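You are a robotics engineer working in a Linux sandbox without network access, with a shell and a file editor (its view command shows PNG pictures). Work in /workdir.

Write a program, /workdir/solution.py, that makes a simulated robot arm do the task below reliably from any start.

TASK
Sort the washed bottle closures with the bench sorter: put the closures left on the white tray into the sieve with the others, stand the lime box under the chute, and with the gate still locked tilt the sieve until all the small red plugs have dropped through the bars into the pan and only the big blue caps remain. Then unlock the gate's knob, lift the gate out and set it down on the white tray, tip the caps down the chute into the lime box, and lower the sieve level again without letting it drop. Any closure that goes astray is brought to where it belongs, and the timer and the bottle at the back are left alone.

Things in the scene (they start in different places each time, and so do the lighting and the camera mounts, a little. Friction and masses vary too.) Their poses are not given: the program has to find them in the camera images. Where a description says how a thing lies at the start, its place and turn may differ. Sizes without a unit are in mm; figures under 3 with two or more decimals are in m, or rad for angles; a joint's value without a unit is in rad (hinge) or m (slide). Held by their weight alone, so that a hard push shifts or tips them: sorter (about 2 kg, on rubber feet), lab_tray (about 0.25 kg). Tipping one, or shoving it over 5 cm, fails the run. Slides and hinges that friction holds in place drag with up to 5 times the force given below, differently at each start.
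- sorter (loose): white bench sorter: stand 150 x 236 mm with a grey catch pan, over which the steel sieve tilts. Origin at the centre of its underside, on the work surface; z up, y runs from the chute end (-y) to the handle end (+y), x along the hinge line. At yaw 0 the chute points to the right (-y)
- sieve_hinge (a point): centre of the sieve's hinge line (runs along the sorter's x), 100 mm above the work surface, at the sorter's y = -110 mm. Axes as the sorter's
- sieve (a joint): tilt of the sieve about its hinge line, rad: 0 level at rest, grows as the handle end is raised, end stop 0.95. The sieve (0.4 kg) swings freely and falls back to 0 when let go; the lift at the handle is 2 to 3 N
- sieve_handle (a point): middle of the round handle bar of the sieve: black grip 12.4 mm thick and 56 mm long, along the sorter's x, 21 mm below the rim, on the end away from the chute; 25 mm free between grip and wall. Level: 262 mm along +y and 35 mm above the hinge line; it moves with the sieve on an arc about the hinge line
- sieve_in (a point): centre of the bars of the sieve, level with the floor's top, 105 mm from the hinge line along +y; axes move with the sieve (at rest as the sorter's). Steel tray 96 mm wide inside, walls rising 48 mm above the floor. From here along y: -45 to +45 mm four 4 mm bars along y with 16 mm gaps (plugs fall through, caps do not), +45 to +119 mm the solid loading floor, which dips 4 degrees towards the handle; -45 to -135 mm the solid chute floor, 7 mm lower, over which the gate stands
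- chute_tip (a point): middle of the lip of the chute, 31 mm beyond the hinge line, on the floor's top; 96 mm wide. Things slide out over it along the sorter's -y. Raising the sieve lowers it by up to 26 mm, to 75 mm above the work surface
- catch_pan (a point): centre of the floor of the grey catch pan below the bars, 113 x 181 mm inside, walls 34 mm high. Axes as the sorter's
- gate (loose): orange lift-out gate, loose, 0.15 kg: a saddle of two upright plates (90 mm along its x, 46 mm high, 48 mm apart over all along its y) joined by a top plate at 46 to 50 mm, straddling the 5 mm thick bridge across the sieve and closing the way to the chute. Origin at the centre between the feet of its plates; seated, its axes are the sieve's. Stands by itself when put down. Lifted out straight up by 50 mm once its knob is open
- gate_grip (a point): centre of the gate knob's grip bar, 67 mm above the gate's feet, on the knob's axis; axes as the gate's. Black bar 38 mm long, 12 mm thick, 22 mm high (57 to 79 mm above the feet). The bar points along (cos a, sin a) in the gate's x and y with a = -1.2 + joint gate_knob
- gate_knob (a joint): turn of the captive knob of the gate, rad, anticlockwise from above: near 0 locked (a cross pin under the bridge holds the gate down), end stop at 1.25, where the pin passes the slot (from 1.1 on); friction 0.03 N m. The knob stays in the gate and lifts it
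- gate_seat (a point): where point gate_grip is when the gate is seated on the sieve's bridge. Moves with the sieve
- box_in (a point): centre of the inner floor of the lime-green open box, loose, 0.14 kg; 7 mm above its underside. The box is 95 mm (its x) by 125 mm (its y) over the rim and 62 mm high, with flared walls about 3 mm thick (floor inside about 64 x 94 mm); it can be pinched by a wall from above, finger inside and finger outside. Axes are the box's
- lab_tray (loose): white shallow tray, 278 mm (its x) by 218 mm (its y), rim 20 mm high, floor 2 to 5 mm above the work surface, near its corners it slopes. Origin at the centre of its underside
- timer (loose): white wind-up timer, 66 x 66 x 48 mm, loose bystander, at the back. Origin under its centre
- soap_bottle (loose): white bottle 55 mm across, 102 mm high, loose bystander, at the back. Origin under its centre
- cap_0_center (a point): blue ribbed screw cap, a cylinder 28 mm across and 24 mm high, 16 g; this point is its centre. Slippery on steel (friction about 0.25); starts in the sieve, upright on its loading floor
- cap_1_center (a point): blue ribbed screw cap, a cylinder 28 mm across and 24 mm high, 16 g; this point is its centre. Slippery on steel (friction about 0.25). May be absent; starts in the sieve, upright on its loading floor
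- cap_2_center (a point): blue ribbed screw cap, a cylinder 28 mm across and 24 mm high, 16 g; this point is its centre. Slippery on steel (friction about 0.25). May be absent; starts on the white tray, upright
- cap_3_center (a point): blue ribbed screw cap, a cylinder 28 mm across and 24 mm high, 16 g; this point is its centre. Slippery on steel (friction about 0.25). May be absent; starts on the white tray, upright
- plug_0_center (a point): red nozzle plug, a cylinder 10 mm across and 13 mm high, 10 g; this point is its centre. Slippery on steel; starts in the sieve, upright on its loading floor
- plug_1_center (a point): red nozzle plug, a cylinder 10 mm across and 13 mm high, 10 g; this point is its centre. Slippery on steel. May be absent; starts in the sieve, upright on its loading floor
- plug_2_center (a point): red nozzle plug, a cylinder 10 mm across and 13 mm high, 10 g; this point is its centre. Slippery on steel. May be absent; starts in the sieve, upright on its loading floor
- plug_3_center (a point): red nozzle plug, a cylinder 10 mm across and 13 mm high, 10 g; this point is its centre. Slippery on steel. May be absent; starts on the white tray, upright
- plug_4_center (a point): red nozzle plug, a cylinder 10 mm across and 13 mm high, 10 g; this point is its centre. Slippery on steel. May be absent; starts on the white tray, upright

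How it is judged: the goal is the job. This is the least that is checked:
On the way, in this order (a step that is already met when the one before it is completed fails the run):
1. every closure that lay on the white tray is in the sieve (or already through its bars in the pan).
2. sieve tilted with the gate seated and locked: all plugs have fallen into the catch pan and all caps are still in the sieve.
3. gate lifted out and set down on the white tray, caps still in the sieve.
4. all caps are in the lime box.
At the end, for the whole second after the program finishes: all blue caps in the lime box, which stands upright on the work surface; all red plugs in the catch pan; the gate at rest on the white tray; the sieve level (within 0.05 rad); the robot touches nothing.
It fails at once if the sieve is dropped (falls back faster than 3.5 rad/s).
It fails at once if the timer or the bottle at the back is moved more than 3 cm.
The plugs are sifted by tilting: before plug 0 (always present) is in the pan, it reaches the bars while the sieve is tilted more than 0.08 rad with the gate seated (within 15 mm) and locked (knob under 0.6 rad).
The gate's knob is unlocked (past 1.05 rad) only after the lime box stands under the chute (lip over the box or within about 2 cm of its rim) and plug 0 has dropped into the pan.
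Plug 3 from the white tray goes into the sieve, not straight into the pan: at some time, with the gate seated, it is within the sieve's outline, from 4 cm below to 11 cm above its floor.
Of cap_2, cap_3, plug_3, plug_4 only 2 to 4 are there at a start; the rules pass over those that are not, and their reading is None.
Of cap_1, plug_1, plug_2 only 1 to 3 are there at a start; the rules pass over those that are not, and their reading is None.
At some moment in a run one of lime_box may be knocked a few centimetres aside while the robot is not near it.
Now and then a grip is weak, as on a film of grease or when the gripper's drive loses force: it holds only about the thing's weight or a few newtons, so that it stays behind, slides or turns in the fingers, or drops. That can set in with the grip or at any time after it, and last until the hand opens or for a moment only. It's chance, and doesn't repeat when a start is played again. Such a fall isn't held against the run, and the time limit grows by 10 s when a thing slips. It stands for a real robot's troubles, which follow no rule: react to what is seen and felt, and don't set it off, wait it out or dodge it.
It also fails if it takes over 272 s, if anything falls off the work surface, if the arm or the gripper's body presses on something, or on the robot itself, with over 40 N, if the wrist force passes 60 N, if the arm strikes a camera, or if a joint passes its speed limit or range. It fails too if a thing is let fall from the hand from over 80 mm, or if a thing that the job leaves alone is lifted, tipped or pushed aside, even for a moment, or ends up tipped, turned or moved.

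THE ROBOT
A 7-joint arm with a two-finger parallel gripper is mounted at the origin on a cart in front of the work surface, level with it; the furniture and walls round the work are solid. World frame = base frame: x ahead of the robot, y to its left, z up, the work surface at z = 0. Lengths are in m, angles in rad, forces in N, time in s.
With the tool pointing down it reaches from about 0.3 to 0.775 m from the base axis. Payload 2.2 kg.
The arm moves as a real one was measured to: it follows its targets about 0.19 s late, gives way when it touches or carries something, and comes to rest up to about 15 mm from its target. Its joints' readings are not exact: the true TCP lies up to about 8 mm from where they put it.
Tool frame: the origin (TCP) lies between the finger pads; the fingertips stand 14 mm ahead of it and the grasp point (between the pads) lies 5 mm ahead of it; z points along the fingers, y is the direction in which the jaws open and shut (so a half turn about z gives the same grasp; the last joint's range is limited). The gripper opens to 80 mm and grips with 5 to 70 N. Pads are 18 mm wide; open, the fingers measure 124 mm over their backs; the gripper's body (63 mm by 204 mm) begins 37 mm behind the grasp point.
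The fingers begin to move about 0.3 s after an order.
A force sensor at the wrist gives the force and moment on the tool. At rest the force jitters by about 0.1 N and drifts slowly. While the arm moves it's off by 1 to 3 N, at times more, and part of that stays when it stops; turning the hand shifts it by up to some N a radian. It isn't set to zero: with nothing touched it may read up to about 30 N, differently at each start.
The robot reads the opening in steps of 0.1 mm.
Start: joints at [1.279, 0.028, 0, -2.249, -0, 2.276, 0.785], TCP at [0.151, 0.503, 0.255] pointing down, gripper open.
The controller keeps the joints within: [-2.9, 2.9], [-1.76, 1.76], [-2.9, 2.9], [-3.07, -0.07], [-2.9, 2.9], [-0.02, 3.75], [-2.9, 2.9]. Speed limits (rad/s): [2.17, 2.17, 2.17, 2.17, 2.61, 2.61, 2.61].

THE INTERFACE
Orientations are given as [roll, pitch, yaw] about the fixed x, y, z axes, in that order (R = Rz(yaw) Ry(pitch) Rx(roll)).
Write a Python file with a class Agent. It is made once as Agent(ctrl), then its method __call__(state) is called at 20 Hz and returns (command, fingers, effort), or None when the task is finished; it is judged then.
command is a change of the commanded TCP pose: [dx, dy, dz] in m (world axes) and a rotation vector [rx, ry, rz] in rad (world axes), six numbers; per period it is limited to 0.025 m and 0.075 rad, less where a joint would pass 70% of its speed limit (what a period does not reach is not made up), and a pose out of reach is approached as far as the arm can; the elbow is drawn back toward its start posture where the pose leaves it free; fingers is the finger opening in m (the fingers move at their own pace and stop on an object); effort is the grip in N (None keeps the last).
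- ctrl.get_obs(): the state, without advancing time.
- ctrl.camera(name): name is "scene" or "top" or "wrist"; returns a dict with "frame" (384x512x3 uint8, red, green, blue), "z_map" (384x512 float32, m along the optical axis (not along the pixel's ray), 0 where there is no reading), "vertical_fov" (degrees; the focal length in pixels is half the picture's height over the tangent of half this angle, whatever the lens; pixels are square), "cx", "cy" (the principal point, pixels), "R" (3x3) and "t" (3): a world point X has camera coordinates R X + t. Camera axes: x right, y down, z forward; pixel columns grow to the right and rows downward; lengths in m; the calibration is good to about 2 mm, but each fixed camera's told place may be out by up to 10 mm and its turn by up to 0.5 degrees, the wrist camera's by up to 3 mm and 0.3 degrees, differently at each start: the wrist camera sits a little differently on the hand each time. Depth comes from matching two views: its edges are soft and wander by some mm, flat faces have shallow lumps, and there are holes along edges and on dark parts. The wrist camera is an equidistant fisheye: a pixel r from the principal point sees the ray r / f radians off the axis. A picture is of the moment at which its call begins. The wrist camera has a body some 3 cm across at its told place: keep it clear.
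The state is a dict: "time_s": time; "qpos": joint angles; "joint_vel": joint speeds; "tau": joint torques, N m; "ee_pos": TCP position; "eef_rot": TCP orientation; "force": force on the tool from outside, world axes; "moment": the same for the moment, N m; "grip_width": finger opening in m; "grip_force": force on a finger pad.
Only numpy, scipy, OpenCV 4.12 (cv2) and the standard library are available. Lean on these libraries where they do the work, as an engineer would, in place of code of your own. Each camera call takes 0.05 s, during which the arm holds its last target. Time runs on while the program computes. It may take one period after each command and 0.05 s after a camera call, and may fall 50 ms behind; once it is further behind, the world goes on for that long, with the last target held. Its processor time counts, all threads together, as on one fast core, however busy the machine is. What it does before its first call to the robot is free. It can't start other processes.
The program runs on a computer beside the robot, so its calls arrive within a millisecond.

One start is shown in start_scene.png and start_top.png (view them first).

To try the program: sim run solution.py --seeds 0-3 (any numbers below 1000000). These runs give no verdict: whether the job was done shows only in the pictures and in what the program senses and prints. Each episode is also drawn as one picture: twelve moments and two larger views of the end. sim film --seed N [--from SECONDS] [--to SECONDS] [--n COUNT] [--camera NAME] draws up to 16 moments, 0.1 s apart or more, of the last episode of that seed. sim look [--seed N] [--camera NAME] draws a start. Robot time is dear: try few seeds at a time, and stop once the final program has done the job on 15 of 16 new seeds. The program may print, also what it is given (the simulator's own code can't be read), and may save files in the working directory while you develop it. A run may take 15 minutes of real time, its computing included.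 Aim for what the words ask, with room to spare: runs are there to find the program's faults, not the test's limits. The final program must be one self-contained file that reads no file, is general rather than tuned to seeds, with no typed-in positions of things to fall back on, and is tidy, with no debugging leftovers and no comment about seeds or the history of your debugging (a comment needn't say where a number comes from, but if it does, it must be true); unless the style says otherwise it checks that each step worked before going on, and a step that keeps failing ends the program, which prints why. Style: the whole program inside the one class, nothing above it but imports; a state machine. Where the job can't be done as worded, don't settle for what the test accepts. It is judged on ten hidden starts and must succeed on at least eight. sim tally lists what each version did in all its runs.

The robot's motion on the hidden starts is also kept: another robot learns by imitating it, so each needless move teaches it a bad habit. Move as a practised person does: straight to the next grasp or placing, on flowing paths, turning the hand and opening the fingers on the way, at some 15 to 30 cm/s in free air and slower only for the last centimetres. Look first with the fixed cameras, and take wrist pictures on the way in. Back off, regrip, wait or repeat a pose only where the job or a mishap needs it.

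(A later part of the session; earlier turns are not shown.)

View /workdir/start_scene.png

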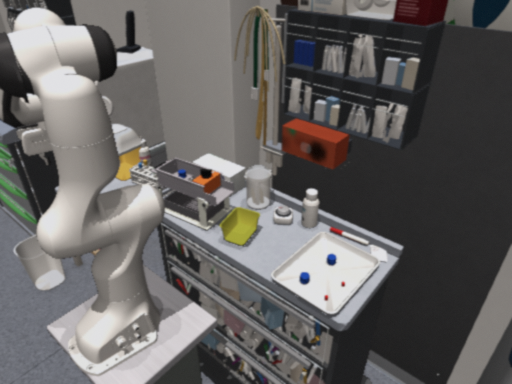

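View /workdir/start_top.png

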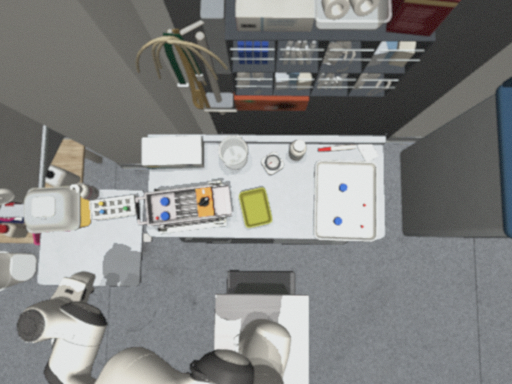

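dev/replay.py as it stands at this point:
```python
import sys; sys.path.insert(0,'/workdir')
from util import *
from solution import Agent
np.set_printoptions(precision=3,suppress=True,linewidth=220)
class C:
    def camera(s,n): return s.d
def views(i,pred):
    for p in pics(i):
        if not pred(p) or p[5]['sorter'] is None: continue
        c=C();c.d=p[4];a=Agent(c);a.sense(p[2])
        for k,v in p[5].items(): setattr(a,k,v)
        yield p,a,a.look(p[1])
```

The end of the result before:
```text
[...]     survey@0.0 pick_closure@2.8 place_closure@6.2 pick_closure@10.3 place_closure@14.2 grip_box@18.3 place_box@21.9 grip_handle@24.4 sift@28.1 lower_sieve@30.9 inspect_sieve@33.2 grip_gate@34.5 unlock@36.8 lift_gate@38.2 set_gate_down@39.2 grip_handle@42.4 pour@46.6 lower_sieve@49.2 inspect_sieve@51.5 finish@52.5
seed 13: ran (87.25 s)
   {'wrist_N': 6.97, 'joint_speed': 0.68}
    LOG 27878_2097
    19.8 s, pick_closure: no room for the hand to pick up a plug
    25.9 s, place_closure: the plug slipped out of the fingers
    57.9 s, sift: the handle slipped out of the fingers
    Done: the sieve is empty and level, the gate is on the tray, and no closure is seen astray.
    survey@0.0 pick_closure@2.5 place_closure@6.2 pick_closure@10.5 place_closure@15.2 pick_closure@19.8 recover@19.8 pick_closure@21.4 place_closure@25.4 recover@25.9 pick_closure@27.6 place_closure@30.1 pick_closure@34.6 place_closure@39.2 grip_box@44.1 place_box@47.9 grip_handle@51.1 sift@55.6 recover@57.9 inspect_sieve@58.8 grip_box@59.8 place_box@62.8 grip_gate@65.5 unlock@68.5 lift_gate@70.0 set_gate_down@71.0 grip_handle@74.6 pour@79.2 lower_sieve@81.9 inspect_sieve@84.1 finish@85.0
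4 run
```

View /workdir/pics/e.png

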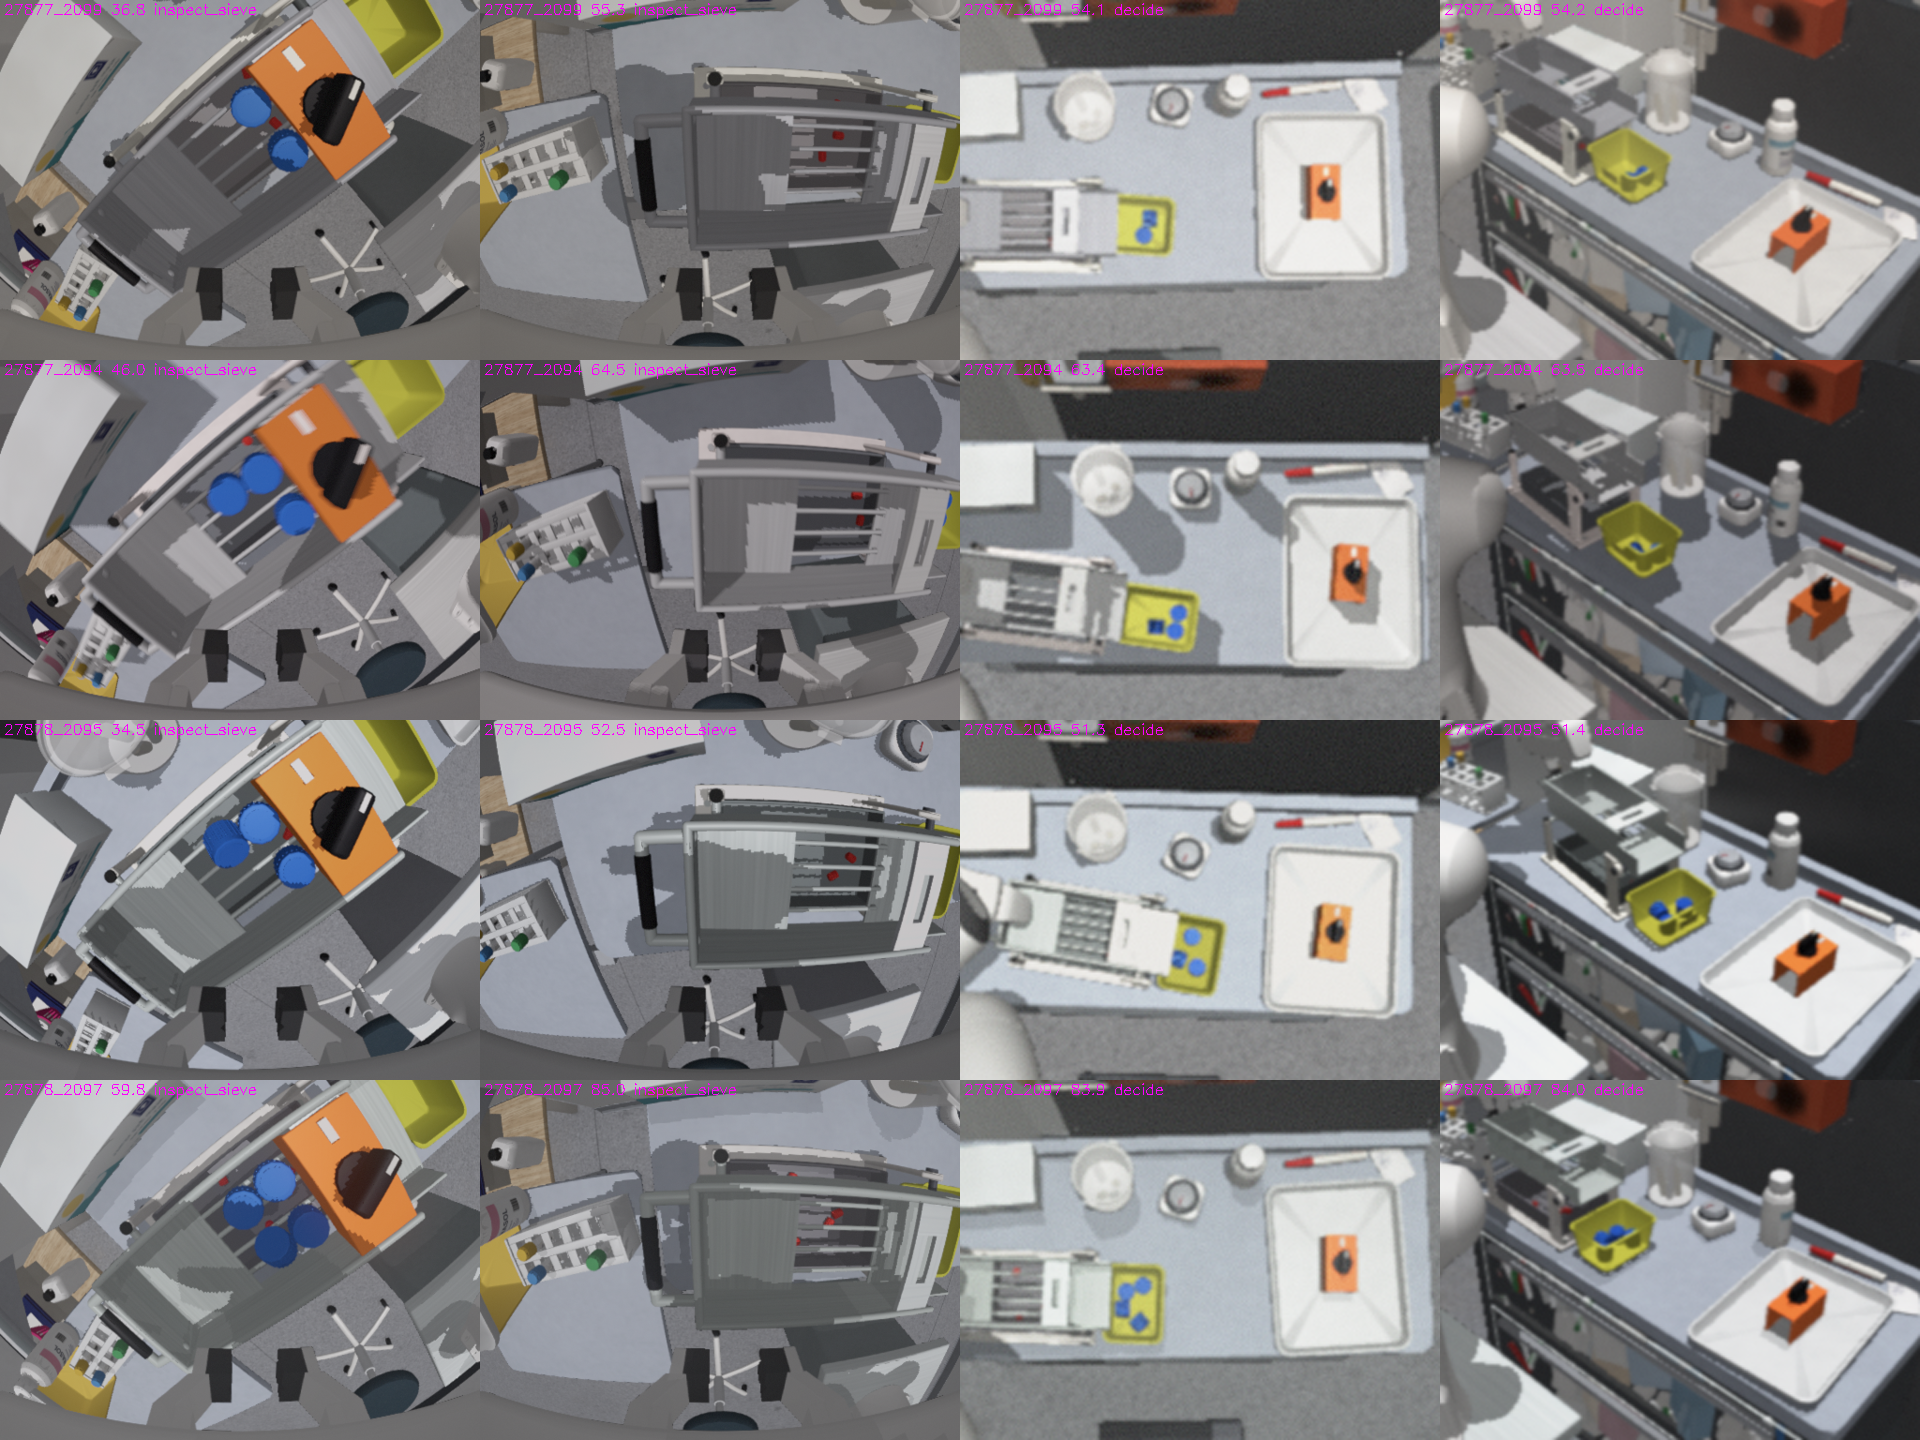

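```bash
cd /workdir/dev; python3 - <<'E'
from replay import *
i='27878_2097'
for l in loadall(f'../data/log_{i}.pkl'):
    t=l['st']['time_s']
    if 24.9<t<26.1 or 53.8<t<58.1: print('  %.2f'%t,l['name'],(l['hand'][:3]*1e3).round(1),'bias',(l['bias'][:3]*1e3).round(1),'err',((l['hand']-l['plan'])[:3]*1e3).round(1),'F',l['F'].round(1),'w %.1f %.1f'%(l['st']['grip_width']*1e3,l['st']['grip_force']))
for j in ['27877_2099','27877_2094','27878_2095',i]:
  for p,a,v in views(j,lambda p:p[1]=='wrist' and p[3]=='grip_handle' and p[2]['grip_force']>1):
    x,y,z=a.to_tool(v.xyz[v.valid]).T;m=(x>.012)&(x<.034)&(abs(y)<.003)&(abs(z)<.025);print(j,'bar',m.sum(),np.median(z[m])*1e3+6,p[2]['grip_width'])
for p,a,v in views(i,lambda p:19<p[2]['time_s']<28):
    print(p[1],p[2]['time_s'],a.sorter,[(c.kind,c.at,round(c.support,4)) for c in a.find_closures(v) if -.45<c.at[1]<-.15 and c.at[0]<.6])
sheet(i,t0=19,t1=60,sc=.8,n=24)
E
```

View /workdir/pics/w.png

```text
  24.95 pick_closure [ 475.6 -226.8   20.9] bias [ 2.7 -3.8 -1.2] err [ 1.3  0.8 -0.9] F [-0.8  1.5  0.8] w 28.0 0.0
  25.00 pick_closure [ 475.7 -226.9   21. ] bias [ 2.7 -3.8 -1.2] err [ 1.5  0.7 -0.8] F [-0.8  1.6  0.8] w 28.0 0.0
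  25.05 pick_closure [ 475.8 -227.    21.1] bias [ 2.7 -3.8 -1.2] err [ 1.6  0.5 -0.7] F [-0.8  1.5  0.9] w 25.8 0.0
  25.10 pick_closure [ 475.8 -227.3   21.1] bias [ 2.7 -3.8 -1.2] err [ 1.5  0.3 -0.7] F [-0.8  1.4  0.9] w 21.8 0.0
  25.15 pick_closure [ 475.7 -227.5   21.1] bias [ 2.7 -3.8 -1.2] err [ 1.4  0.1 -0.7] F [-0.9  1.4  0.9] w 17.1 0.0
  25.20 pick_closure [ 475.6 -227.7   21.1] bias [ 2.7 -3.8 -1.2] err [ 1.4 -0.1 -0.7] F [-0.9  1.2  1. ] w 12.3 0.0
  25.25 pick_closure [ 475.5 -227.8   21. ] bias [ 2.7 -3.8 -1.2] err [ 1.3 -0.2 -0.8] F [-0.8  1.2  1.1] w 9.1 20.0
  25.30 pick_closure [ 475.5 -227.9   21. ] bias [ 2.7 -3.8 -1.2] err [ 1.3 -0.3 -0.8] F [-0.8  1.4  1.3] w 9.1 20.0
  25.35 place_closure [ 475.6 -227.9   21. ] bias [0. 0. 0.] err [0. 0. 0.] F [-0.9  1.6  1.8] w 9.1 20.0
  25.40 place_closure [ 475.6 -228.    21. ] bias [-0.  0.  0.] err [ 0. -0. -0.] F [-0.3  0.1  0.6] w 9.1 20.0
  25.45 place_closure [ 475.7 -228.    21. ] bias [-0.  0.  0.] err [ 0.1 -0.  -0. ] F [-0.3 -0.1  0.2] w 9.6 4.7
  25.50 place_closure [ 475.9 -227.8   21. ] bias [-0.1 -0.   0. ] err [ 0.4  0.2 -0. ] F [-0.1 -0.6 -0.4] w 9.9 1.1
  25.55 place_closure [ 476.4 -227.6   21.1] bias [-0.2 -0.1  0. ] err [ 0.8  0.3 -0.1] F [-0.  -0.6 -0.9] w 9.9 0.8
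  25.60 place_closure [ 476.8 -227.7   21.2] bias [-0.3 -0.1  0.1] err [ 1.2  0.2 -0.5] F [ 0.1 -0.4 -1.3] w 9.9 0.8
  25.65 place_closure [ 477.2 -228.1   21.5] bias [-0.5 -0.1  0.3] err [ 1.7 -0.2 -1.4] F [ 0.1 -0.7 -1.2] w 9.9 0.8
  25.70 place_closure [ 477.8 -228.8   22.2] bias [-0.8  0.1  0.6] err [ 2.2 -0.9 -3. ] F [-0.  -0.6 -1.4] w 9.9 0.8
  25.75 place_closure [ 478.6 -229.3   23.7] bias [-1.2  0.3  1.2] err [ 3.1 -1.6 -4.9] F [-0.1 -0.5 -1.5] w 9.9 0.8
  25.80 place_closure [ 480.2 -229.6   26.4] bias [-1.8  0.6  1.9] err [ 4.7 -2.6 -6.9] F [-0.2 -0.8 -1.1] w 9.9 0.8
  25.85 place_closure [ 482.2 -229.4   30.5] bias [-2.5  1.1  2.5] err [ 6.7 -3.9 -8.7] F [ 0.  -0.9 -1.1] w 9.6 0.8
  25.90 place_closure [ 483.7 -227.9   35.9] bias [-3.1  1.7  3.2] err [  8.3  -5.1 -10. ] F [-0.3 -1.5 -1.4] w 4.2 0.0
  25.95 recover [ 484.8 -224.3   42.4] bias [-3.8  2.4  3.8] err [  9.6  -6.1 -10.6] F [-0.1 -1.7 -1.3] w 1.4 0.0
  26.00 recover [ 485.5 -218.3   49.7] bias [-4.4  3.   4.5] err [ 10.5  -6.6 -10.3] F [ 0.3 -0.1 -0. ] w 0.6 0.0
  26.05 recover [ 486.  -209.8   57.6] bias [-5.1  3.7  5.1] err [11.3 -6.5 -9.2] F [ 0.  -0.8 -0.9] w 0.4 0.0
  53.85 grip_handle [467.1 387.9 155.5] bias [-6.9 15.  20. ] err [ 4.3  0.9 -4.8] F [-0.2 -0.8  0.5] w 22.0 0.0
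  53.90 grip_handle [466.3 387.7 153.5] bias [-7.4 14.8 20. ] err [ 3.8  1.4 -4.4] F [ 0.  -0.5  0.3] w 22.0 0.0
  53.95 grip_handle [465.5 387.3 151.1] bias [-7.8 14.6 20. ] err [ 3.1  1.7 -4.4] F [-0.  -0.7  0.3] w 22.0 0.0
  54.00 grip_handle [464.5 386.8 148.3] bias [-8.1 14.3 20. ] err [ 2.4  1.9 -4.8] F [-0.1 -0.8  0.6] w 22.0 0.0
  54.05 grip_handle [463.6 386.  145.4] bias [-8.3 14.1 20. ] err [ 1.6  1.9 -5.3] F [-0.2 -0.8  1.4] w 22.0 0.0
  54.10 grip_handle [462.8 385.1 142.6] bias [-8.4 13.9 20. ] err [ 0.9  1.6 -5.8] F [-0.2 -0.8  1.6] w 22.0 0.0
  54.15 grip_handle [462.2 384.2 140.2] bias [-8.4 13.7 20. ] err [ 0.3  1.3 -6.2] F [-0.7 -0.6  1. ] w 22.0 0.0
  54.20 grip_handle [461.7 383.3 138.2] bias [-8.4 13.6 20. ] err [-0.1  1.  -6.5] F [-1.  -0.3  0.4] w 22.0 0.0
  54.25 grip_handle [461.5 382.6 136.7] bias [-8.3 13.5 20. ] err [-0.4  0.7 -6.6] F [-0.9 -0.3  0.3] w 22.0 0.0
  54.30 grip_handle [461.3 382.1 135.8] bias [-8.3 13.5 20. ] err [-0.5  0.5 -6.5] F [-0.7 -0.4  0.2] w 22.0 0.0
  54.35 grip_handle [461.4 381.8 135.3] bias [-8.2 13.4 20. ] err [-0.4  0.4 -6.3] F [-0.5 -0.5  0.2] w 22.0 0.0
  54.40 grip_handle [461.5 381.7 135.1] bias [-8.2 13.4 20. ] err [-0.2  0.5 -6.2] F [-0.4 -0.8  0.3] w 22.0 0.0
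  54.45 grip_handle [461.8 381.7 135.1] bias [-8.2 13.3 20. ] err [ 0.   0.5 -6. ] F [-0.4 -0.9  0.6] w 22.0 0.0
  54.50 grip_handle [462.  381.8 135.1] bias [-8.2 13.2 20. ] err [ 0.3  0.6 -5.9] F [-0.4 -0.6  0.7] w 22.0 0.0
  54.55 grip_handle [462.3 381.8 135.1] bias [-8.3 13.1 20. ] err [ 0.5  0.6 -5.9] F [-0.5 -0.6  0.7] w 22.0 0.0
  54.60 grip_handle [462.5 381.8 135.1] bias [-8.4 13.1 20. ] err [ 0.7  0.6 -5.9] F [-0.6 -0.7  0.5] w 22.0 0.0
  54.65 grip_handle [462.6 381.7 135.1] bias [-8.5 13.  20. ] err [ 0.8  0.5 -6. ] F [-0.4 -0.6  0.6] w 22.0 0.0
  54.70 grip_handle [462.6 381.6 135. ] bias [-8.6 13.  20. ] err [ 0.9  0.4 -6.1] F [-0.5 -0.6  0.8] w 22.0 0.0
  54.75 grip_handle [462.6 381.6 134.8] bias [-8.7 12.9 20. ] err [ 0.8  0.4 -6.2] F [-0.6 -0.6  0.5] w 22.0 0.0
  54.80 grip_handle [462.6 381.5 134.6] bias [-8.8 12.9 20. ] err [ 0.8  0.3 -6.4] F [-0.7 -0.7  0.3] w 22.0 0.0
  54.85 grip_handle [462.5 381.5 134.5] bias [-8.9 12.8 20. ] err [ 0.7  0.3 -6.5] F [-0.9 -0.8  0.4] w 22.0 0.0
  54.90 grip_handle [462.4 381.5 134.4] bias [-9.  12.8 20. ] err [ 0.6  0.3 -6.7] F [-0.9 -0.9  0.4] w 22.0 0.0
  54.95 grip_handle [462.3 381.5 134.2] bias [-9.  12.7 20. ] err [ 0.5  0.4 -6.8] F [-0.9 -0.9  0.5] w 22.0 0.0
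  55.00 grip_handle [462.2 381.6 134.2] bias [-9.1 12.7 20. ] err [ 0.4  0.4 -6.9] F [-1.  -0.9  0.6] w 22.0 0.0
  55.05 grip_handle [462.1 381.6 134.1] bias [-9.1 12.6 20. ] err [ 0.4  0.4 -6.9] F [-0.9 -0.9  0.8] w 22.0 0.0
  55.10 grip_handle [462.1 381.7 134. ] bias [-9.2 12.6 20. ] err [ 0.3  0.5 -7. ] F [-0.8 -0.8  0.7] w 22.0 0.0
  55.15 grip_handle [462.1 381.7 134. ] bias [-9.2 12.5 20. ] err [ 0.3  0.5 -7. ] F [-0.7 -0.8  0.6] w 22.0 0.0
  55.20 grip_handle [462.1 381.7 133.9] bias [-9.2 12.4 20. ] err [ 0.3  0.5 -7.1] F [-0.7 -0.9  0.5] w 22.0 0.0
  55.25 grip_handle [462.  381.7 133.9] bias [-9.3 12.4 20. ] err [ 0.3  0.5 -7.1] F [-0.6 -0.8  0.4] w 22.0 0.0
  55.30 grip_handle [462.  381.7 133.9] bias [-9.3 12.3 20. ] err [ 0.2  0.5 -7.2] F [-0.6 -0.9  0.5] w 22.0 0.0
  55.35 grip_handle [462.  381.7 133.8] bias [-9.3 12.3 20. ] err [ 0.2  0.5 -7.2] F [-0.6 -1.1  0.5] w 22.0 0.0
  55.40 grip_handle [462.  381.7 133.7] bias [-9.3 12.3 20. ] err [ 0.2  0.5 -7.3] F [-0.6 -1.   0.5] w 19.9 0.0
  55.45 grip_handle [462.  381.6 133.7] bias [-9.3 12.3 20. ] err [ 0.2  0.4 -7.4] F [-0.6 -1.   0.5] w 15.8 0.0
  55.50 grip_handle [462.3 380.4 133.6] bias [-9.3 12.3 20. ] err [ 0.5 -0.8 -7.4] F [-2.7 -3.2  3.4] w 11.3 19.5
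  55.55 grip_handle [462.2 380.1 133.6] bias [-9.3 12.3 20. ] err [ 0.4 -1.1 -7.4] F [-2.6 -3.4  4.2] w 10.4 44.2
  55.60 grip_handle [462.2 380.1 133.6] bias [-9.3 12.3 20. ] err [ 0.4 -1.1 -7.4] F [-0.7 -1.4  2.4] w 10.4 44.2
  55.65 sift [462.2 380.1 133.6] bias [ 0. -0.  0.] err [0. 0. 0.] F [-0.9 -1.5  2.5] w 10.4 44.2
  55.75 sift [462.2 380.1 133.6] bias [ 0. -0. -0.] err [-0.  0.  0.] F [-0.1 -0.2  0. ] w 10.4 44.2
  55.80 sift [462.2 380.1 133.6] bias [ 0. -0.  0.] err [-0. -0. -0.] F [-0.2 -0.1  0.3] w 10.4 44.2
  55.85 sift [462.2 380.1 133.4] bias [-0. -0.  0.] err [ 0.   0.  -0.3] F [-1.1 -0.6  3.1] w 10.3 43.7
  55.90 sift [462.3 380.1 133.5] bias [-0.  -0.   0.1] err [ 0.1  0.1 -0.7] F [-2.2 -1.1  4.8] w 10.3 43.8
  55.95 sift [462.3 380.1 133.5] bias [-0.  -0.   0.3] err [ 0.1  0.2 -1.6] F [-2.6 -0.9  3.4] w 10.3 43.9
  56.00 sift [462.4 380.2 133.6] bias [-0.1 -0.1  0.7] err [ 0.2  0.5 -3.2] F [-2.8 -0.7  1.7] w 10.3 44.0
  56.05 sift [462.4 380.2 133.7] bias [-0.1 -0.2  1.4] err [ 0.3  1.  -5.8] F [-2.7 -0.4 -0.7] w 10.3 44.1
  56.10 sift [462.4 380.2 133.8] bias [-0.1 -0.4  2. ] err [ 0.3  1.6 -9.4] F [-2.5  0.  -3.2] w 10.3 44.3
  56.15 sift [462.4 380.2 134.4] bias [-0.2 -0.7  2.7] err [  0.3   2.5 -13.5] F [-2.7  0.5 -5. ] w 10.3 44.5
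  56.20 sift [462.3 380.  136.2] bias [-0.2 -1.2  3.3] err [  0.4   3.3 -17.2] F [-2.8  0.8 -5.5] w 10.3 44.5
  56.25 sift [462.3 379.6 139.9] bias [-0.3 -1.7  4. ] err [  0.4   4.1 -19.4] F [-3.   0.8 -5.3] w 10.3 44.5
  56.30 sift [462.2 378.7 145.2] bias [-0.3 -2.2  4.6] err [  0.4   4.6 -20.1] F [-3.5  1.  -5.9] w 10.3 44.5
  56.35 sift [462.  377.5 151.9] bias [-0.4 -2.8  5.3] err [  0.4   4.7 -19.3] F [-4.6  1.1 -5.7] w 10.3 44.6
  56.40 sift [461.9 375.9 159.1] bias [-0.4 -3.4  5.9] err [  0.3   4.6 -17.4] F [-5.6  1.2 -4.5] w 10.3 44.6
  56.45 sift [461.7 374.1 166.4] bias [-0.4 -3.9  6.6] err [  0.2   4.2 -14.9] F [-4.9  1.4 -4.1] w 10.3 44.6
  56.50 sift [461.5 372.3 173.2] bias [-0.5 -4.4  7.2] err [  0.2   3.5 -12.2] F [-4.3  1.6 -3.5] w 10.3 44.5
  56.55 sift [461.3 370.4 179.3] bias [-0.5 -4.7  7.9] err [ 0.1  2.8 -9.7] F [-3.6  2.2 -3.4] w 10.3 44.5
  56.60 sift [461.1 368.8 184.5] bias [-0.5 -5.   8.5] err [-0.   2.2 -7.5] F [-2.9  2.8 -4.1] w 10.3 44.5
  56.65 sift [461.  367.3 188.8] bias [-0.5 -5.2  9.2] err [-0.1  1.7 -5.9] F [-2.6  2.4 -3.7] w 10.3 44.5
  56.70 sift [460.9 366.  192.3] bias [-0.4 -5.3  9.8] err [-0.1  1.3 -4.9] F [-2.   1.9 -3.1] w 10.3 44.4
  56.75 sift [460.8 364.9 195.2] bias [-0.4 -5.5 10.3] err [-0.1  1.2 -4.5] F [-2.2  2.1 -2.6] w 10.1 44.3
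  56.80 sift [460.7 363.9 197.8] bias [-0.4 -5.6 10.8] err [-0.1  1.1 -4.4] F [-2.8  2.2 -2.5] w 10.1 44.2
  56.85 sift [460.7 363.  200.1] bias [-0.4 -5.8 11.4] err [-0.1  1.2 -4.5] F [-2.7  2.6 -3. ] w 10.1 44.2
  56.90 sift [460.6 362.1 202.4] bias [-0.4 -5.9 12. ] err [-0.1  1.3 -4.7] F [-2.6  2.4 -2.7] w 10.1 44.2
  56.95 sift [460.5 361.1 204.6] bias [-0.3 -6.1 12.6] err [-0.1  1.4 -4.8] F [-2.4  1.6 -2.1] w 10.1 44.3
  57.00 sift [460.5 360.1 207. ] bias [-0.3 -6.2 13.1] err [-0.1  1.4 -4.9] F [-2.2  1.6 -2.6] w 10.1 44.3
  57.05 sift [460.4 359.  209.5] bias [-0.3 -6.4 13.7] err [-0.1  1.4 -4.8] F [-2.3  2.1 -3. ] w 10.1 44.3
  57.10 sift [460.3 357.8 212.1] bias [-0.3 -6.6 14.3] err [-0.1  1.3 -4.5] F [-2.2  2.6 -3.3] w 10.1 44.3
  57.15 sift [460.2 356.5 214.9] bias [-0.3 -6.7 14.8] err [-0.1  1.2 -4.1] F [-2.8  2.5 -2.8] w 10.1 44.3
  57.20 sift [460.1 355.1 217.7] bias [-0.3 -6.8 15.2] err [-0.1  0.9 -3.7] F [-2.9  2.  -2.8] w 10.1 44.3
  57.25 sift [460.  353.6 220.6] bias [-0.3 -6.9 15.6] err [-0.1  0.6 -3.2] F [-2.5  1.4 -3.3] w 10.0 44.1
  57.30 sift [459.9 352.  223.4] bias [-0.3 -6.9 15.9] err [-0.1  0.2 -2.6] F [-2.4  1.2 -3. ] w 9.9 43.8
  57.35 sift [459.8 350.5 226.3] bias [-0.2 -6.9 16.1] err [-0.1 -0.1 -2. ] F [-2.   1.1 -2.8] w 9.9 43.7
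  57.40 sift [459.7 348.9 229.2] bias [-0.2 -6.8 16.3] err [-0.1 -0.4 -1.5] F [-2.2  1.1 -2.9] w 9.9 43.6
  57.45 sift [459.6 347.4 231.9] bias [-0.2 -6.7 16.4] err [-0.1 -0.7 -1.1] F [-2.8  1.2 -2.5] w 9.9 43.6
  57.50 sift [459.5 345.9 234.4] bias [-0.2 -6.5 16.5] err [-0.2 -0.9 -0.8] F [-2.7  0.8 -1.7] w 9.9 43.6
  57.55 sift [459.4 344.4 236.9] bias [-0.2 -6.4 16.5] err [-0.2 -1.  -0.6] F [-2.4  0.6 -2. ] w 9.9 43.5
  57.60 sift [459.2 343.  239.2] bias [-0.1 -6.2 16.6] err [-0.2 -1.1 -0.6] F [-2.5  0.2 -2.6] w 9.9 43.5
  57.65 sift [459.2 341.5 241.5] bias [-0.1 -6.1 16.6] err [-0.1 -1.2 -0.6] F [-2.4 -0.1 -2.6] w 9.6 42.9
  57.70 sift [459.1 340.1 243.7] bias [-0.1 -5.9 16.7] err [-0.1 -1.2 -0.6] F [-2.3 -0.9 -2.5] w 9.4 42.6
  57.75 sift [459.  338.7 245.8] bias [-0.1 -5.7 16.7] err [-0.1 -1.3 -0.7] F [-2.3 -1.6 -2.1] w 9.4 42.5
  57.80 sift [458.9 337.2 248. ] bias [-0.1 -5.5 16.8] err [-0.1 -1.3 -0.7] F [-2.4 -0.9 -2. ] w 9.4 42.4
  57.85 sift [458.8 335.7 250. ] bias [-0.1 -5.3 16.9] err [-0.1 -1.4 -0.9] F [-1.7 -1.7 -3.3] w 8.7 41.6
  57.90 recover [459.2 333.  251.4] bias [-0.1 -5.  17. ] err [ 0.5 -2.6 -1.7] F [-1.  -2.8 -3.1] w 3.0 1.2
  57.95 recover [460.3 331.1 253.6] bias [-0.3 -4.5 17.2] err [ 1.6 -3.  -1.6] F [-0.1 -0.2  0.5] w 1.2 1.1
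  58.00 recover [461.  329.6 255.8] bias [-0.6 -4.1 17.4] err [ 2.4 -3.1 -1.4] F [-0.4 -0.   0.6] w 0.4 1.2
  58.05 recover [461.2 328.2 257.9] bias [-1.  -3.7 17.5] err [ 2.8 -3.2 -1.1] F [ 0.3 -0.4  0.6] w 0.4 1.3
27877_2099 bar 890 2.2182401410303574 0.01131
27877_2099 bar 915 1.9663345345116552 0.01131
27877_2094 bar 880 3.1224244859682004 0.01131
27877_2094 bar 938 2.0008160671034623 0.01131
27878_2095 bar 987 2.452241454091641 0.01131
27878_2095 bar 891 2.5274313530188284 0.01131
27878_2097 bar 998 -5.13004613036002 0.01044
27878_2097 bar 942 2.0294126134218455 0.01131
wrist 19.5 [ 0.443  0.118  0.003 -0.076] []
top 19.6 [ 0.443  0.118  0.003 -0.076] [('plug', array([ 0.479, -0.341,  0.006]), np.float32(0.0018)), ('plug', array([ 0.474, -0.227,  0.011]), np.float32(0.0038))]
scene 19.7 [ 0.443  0.118  0.003 -0.076] [('plug', array([ 0.475, -0.229,  0.011]), np.float32(0.0029)), ('plug', array([ 0.483, -0.34 ,  0.009]), np.float32(0.0045))]
wrist 21.1 [ 0.443  0.118  0.003 -0.076] []
top 21.2 [ 0.443  0.118  0.003 -0.076] [('plug', array([ 0.478, -0.341,  0.009]), np.float32(0.0026)), ('plug', array([ 0.474, -0.228,  0.006]), np.float32(0.0029))]
scene 21.3 [ 0.443  0.118  0.003 -0.076] [('plug', array([ 0.476, -0.228,  0.01 ]), np.float32(0.0035)), ('plug', array([ 0.485, -0.339,  0.006]), np.float32(0.0027))]
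wrist 23.3 [ 0.443  0.118  0.003 -0.076] [('plug', array([ 0.476, -0.341,  0.014]), np.float32(0.0077)), ('plug', array([ 0.473, -0.228,  0.014]), np.float32(0.0062))]
wrist 23.8 [ 0.443  0.118  0.003 -0.076] [('plug', array([ 0.478, -0.34 ,  0.013]), np.float32(0.0064)), ('plug', array([ 0.474, -0.228,  0.013]), np.float32(0.0048))]
wrist 27.3 [ 0.443  0.118  0.003 -0.076] [('plug', array([ 0.479, -0.232,  0.014]), np.float32(0.0066)), ('plug', array([ 0.476, -0.342,  0.015]), np.float32(0.0081))]
top 27.4 [ 0.443  0.118  0.003 -0.076] [('plug', array([ 0.479, -0.341,  0.008]), np.float32(0.0032))]
scene 27.5 [ 0.443  0.118  0.003 -0.076] [('plug', array([ 0.484, -0.228,  0.011]), np.float32(0.0039)), ('plug', array([ 0.485, -0.339,  0.007]), np.float32(0.0038))]
```

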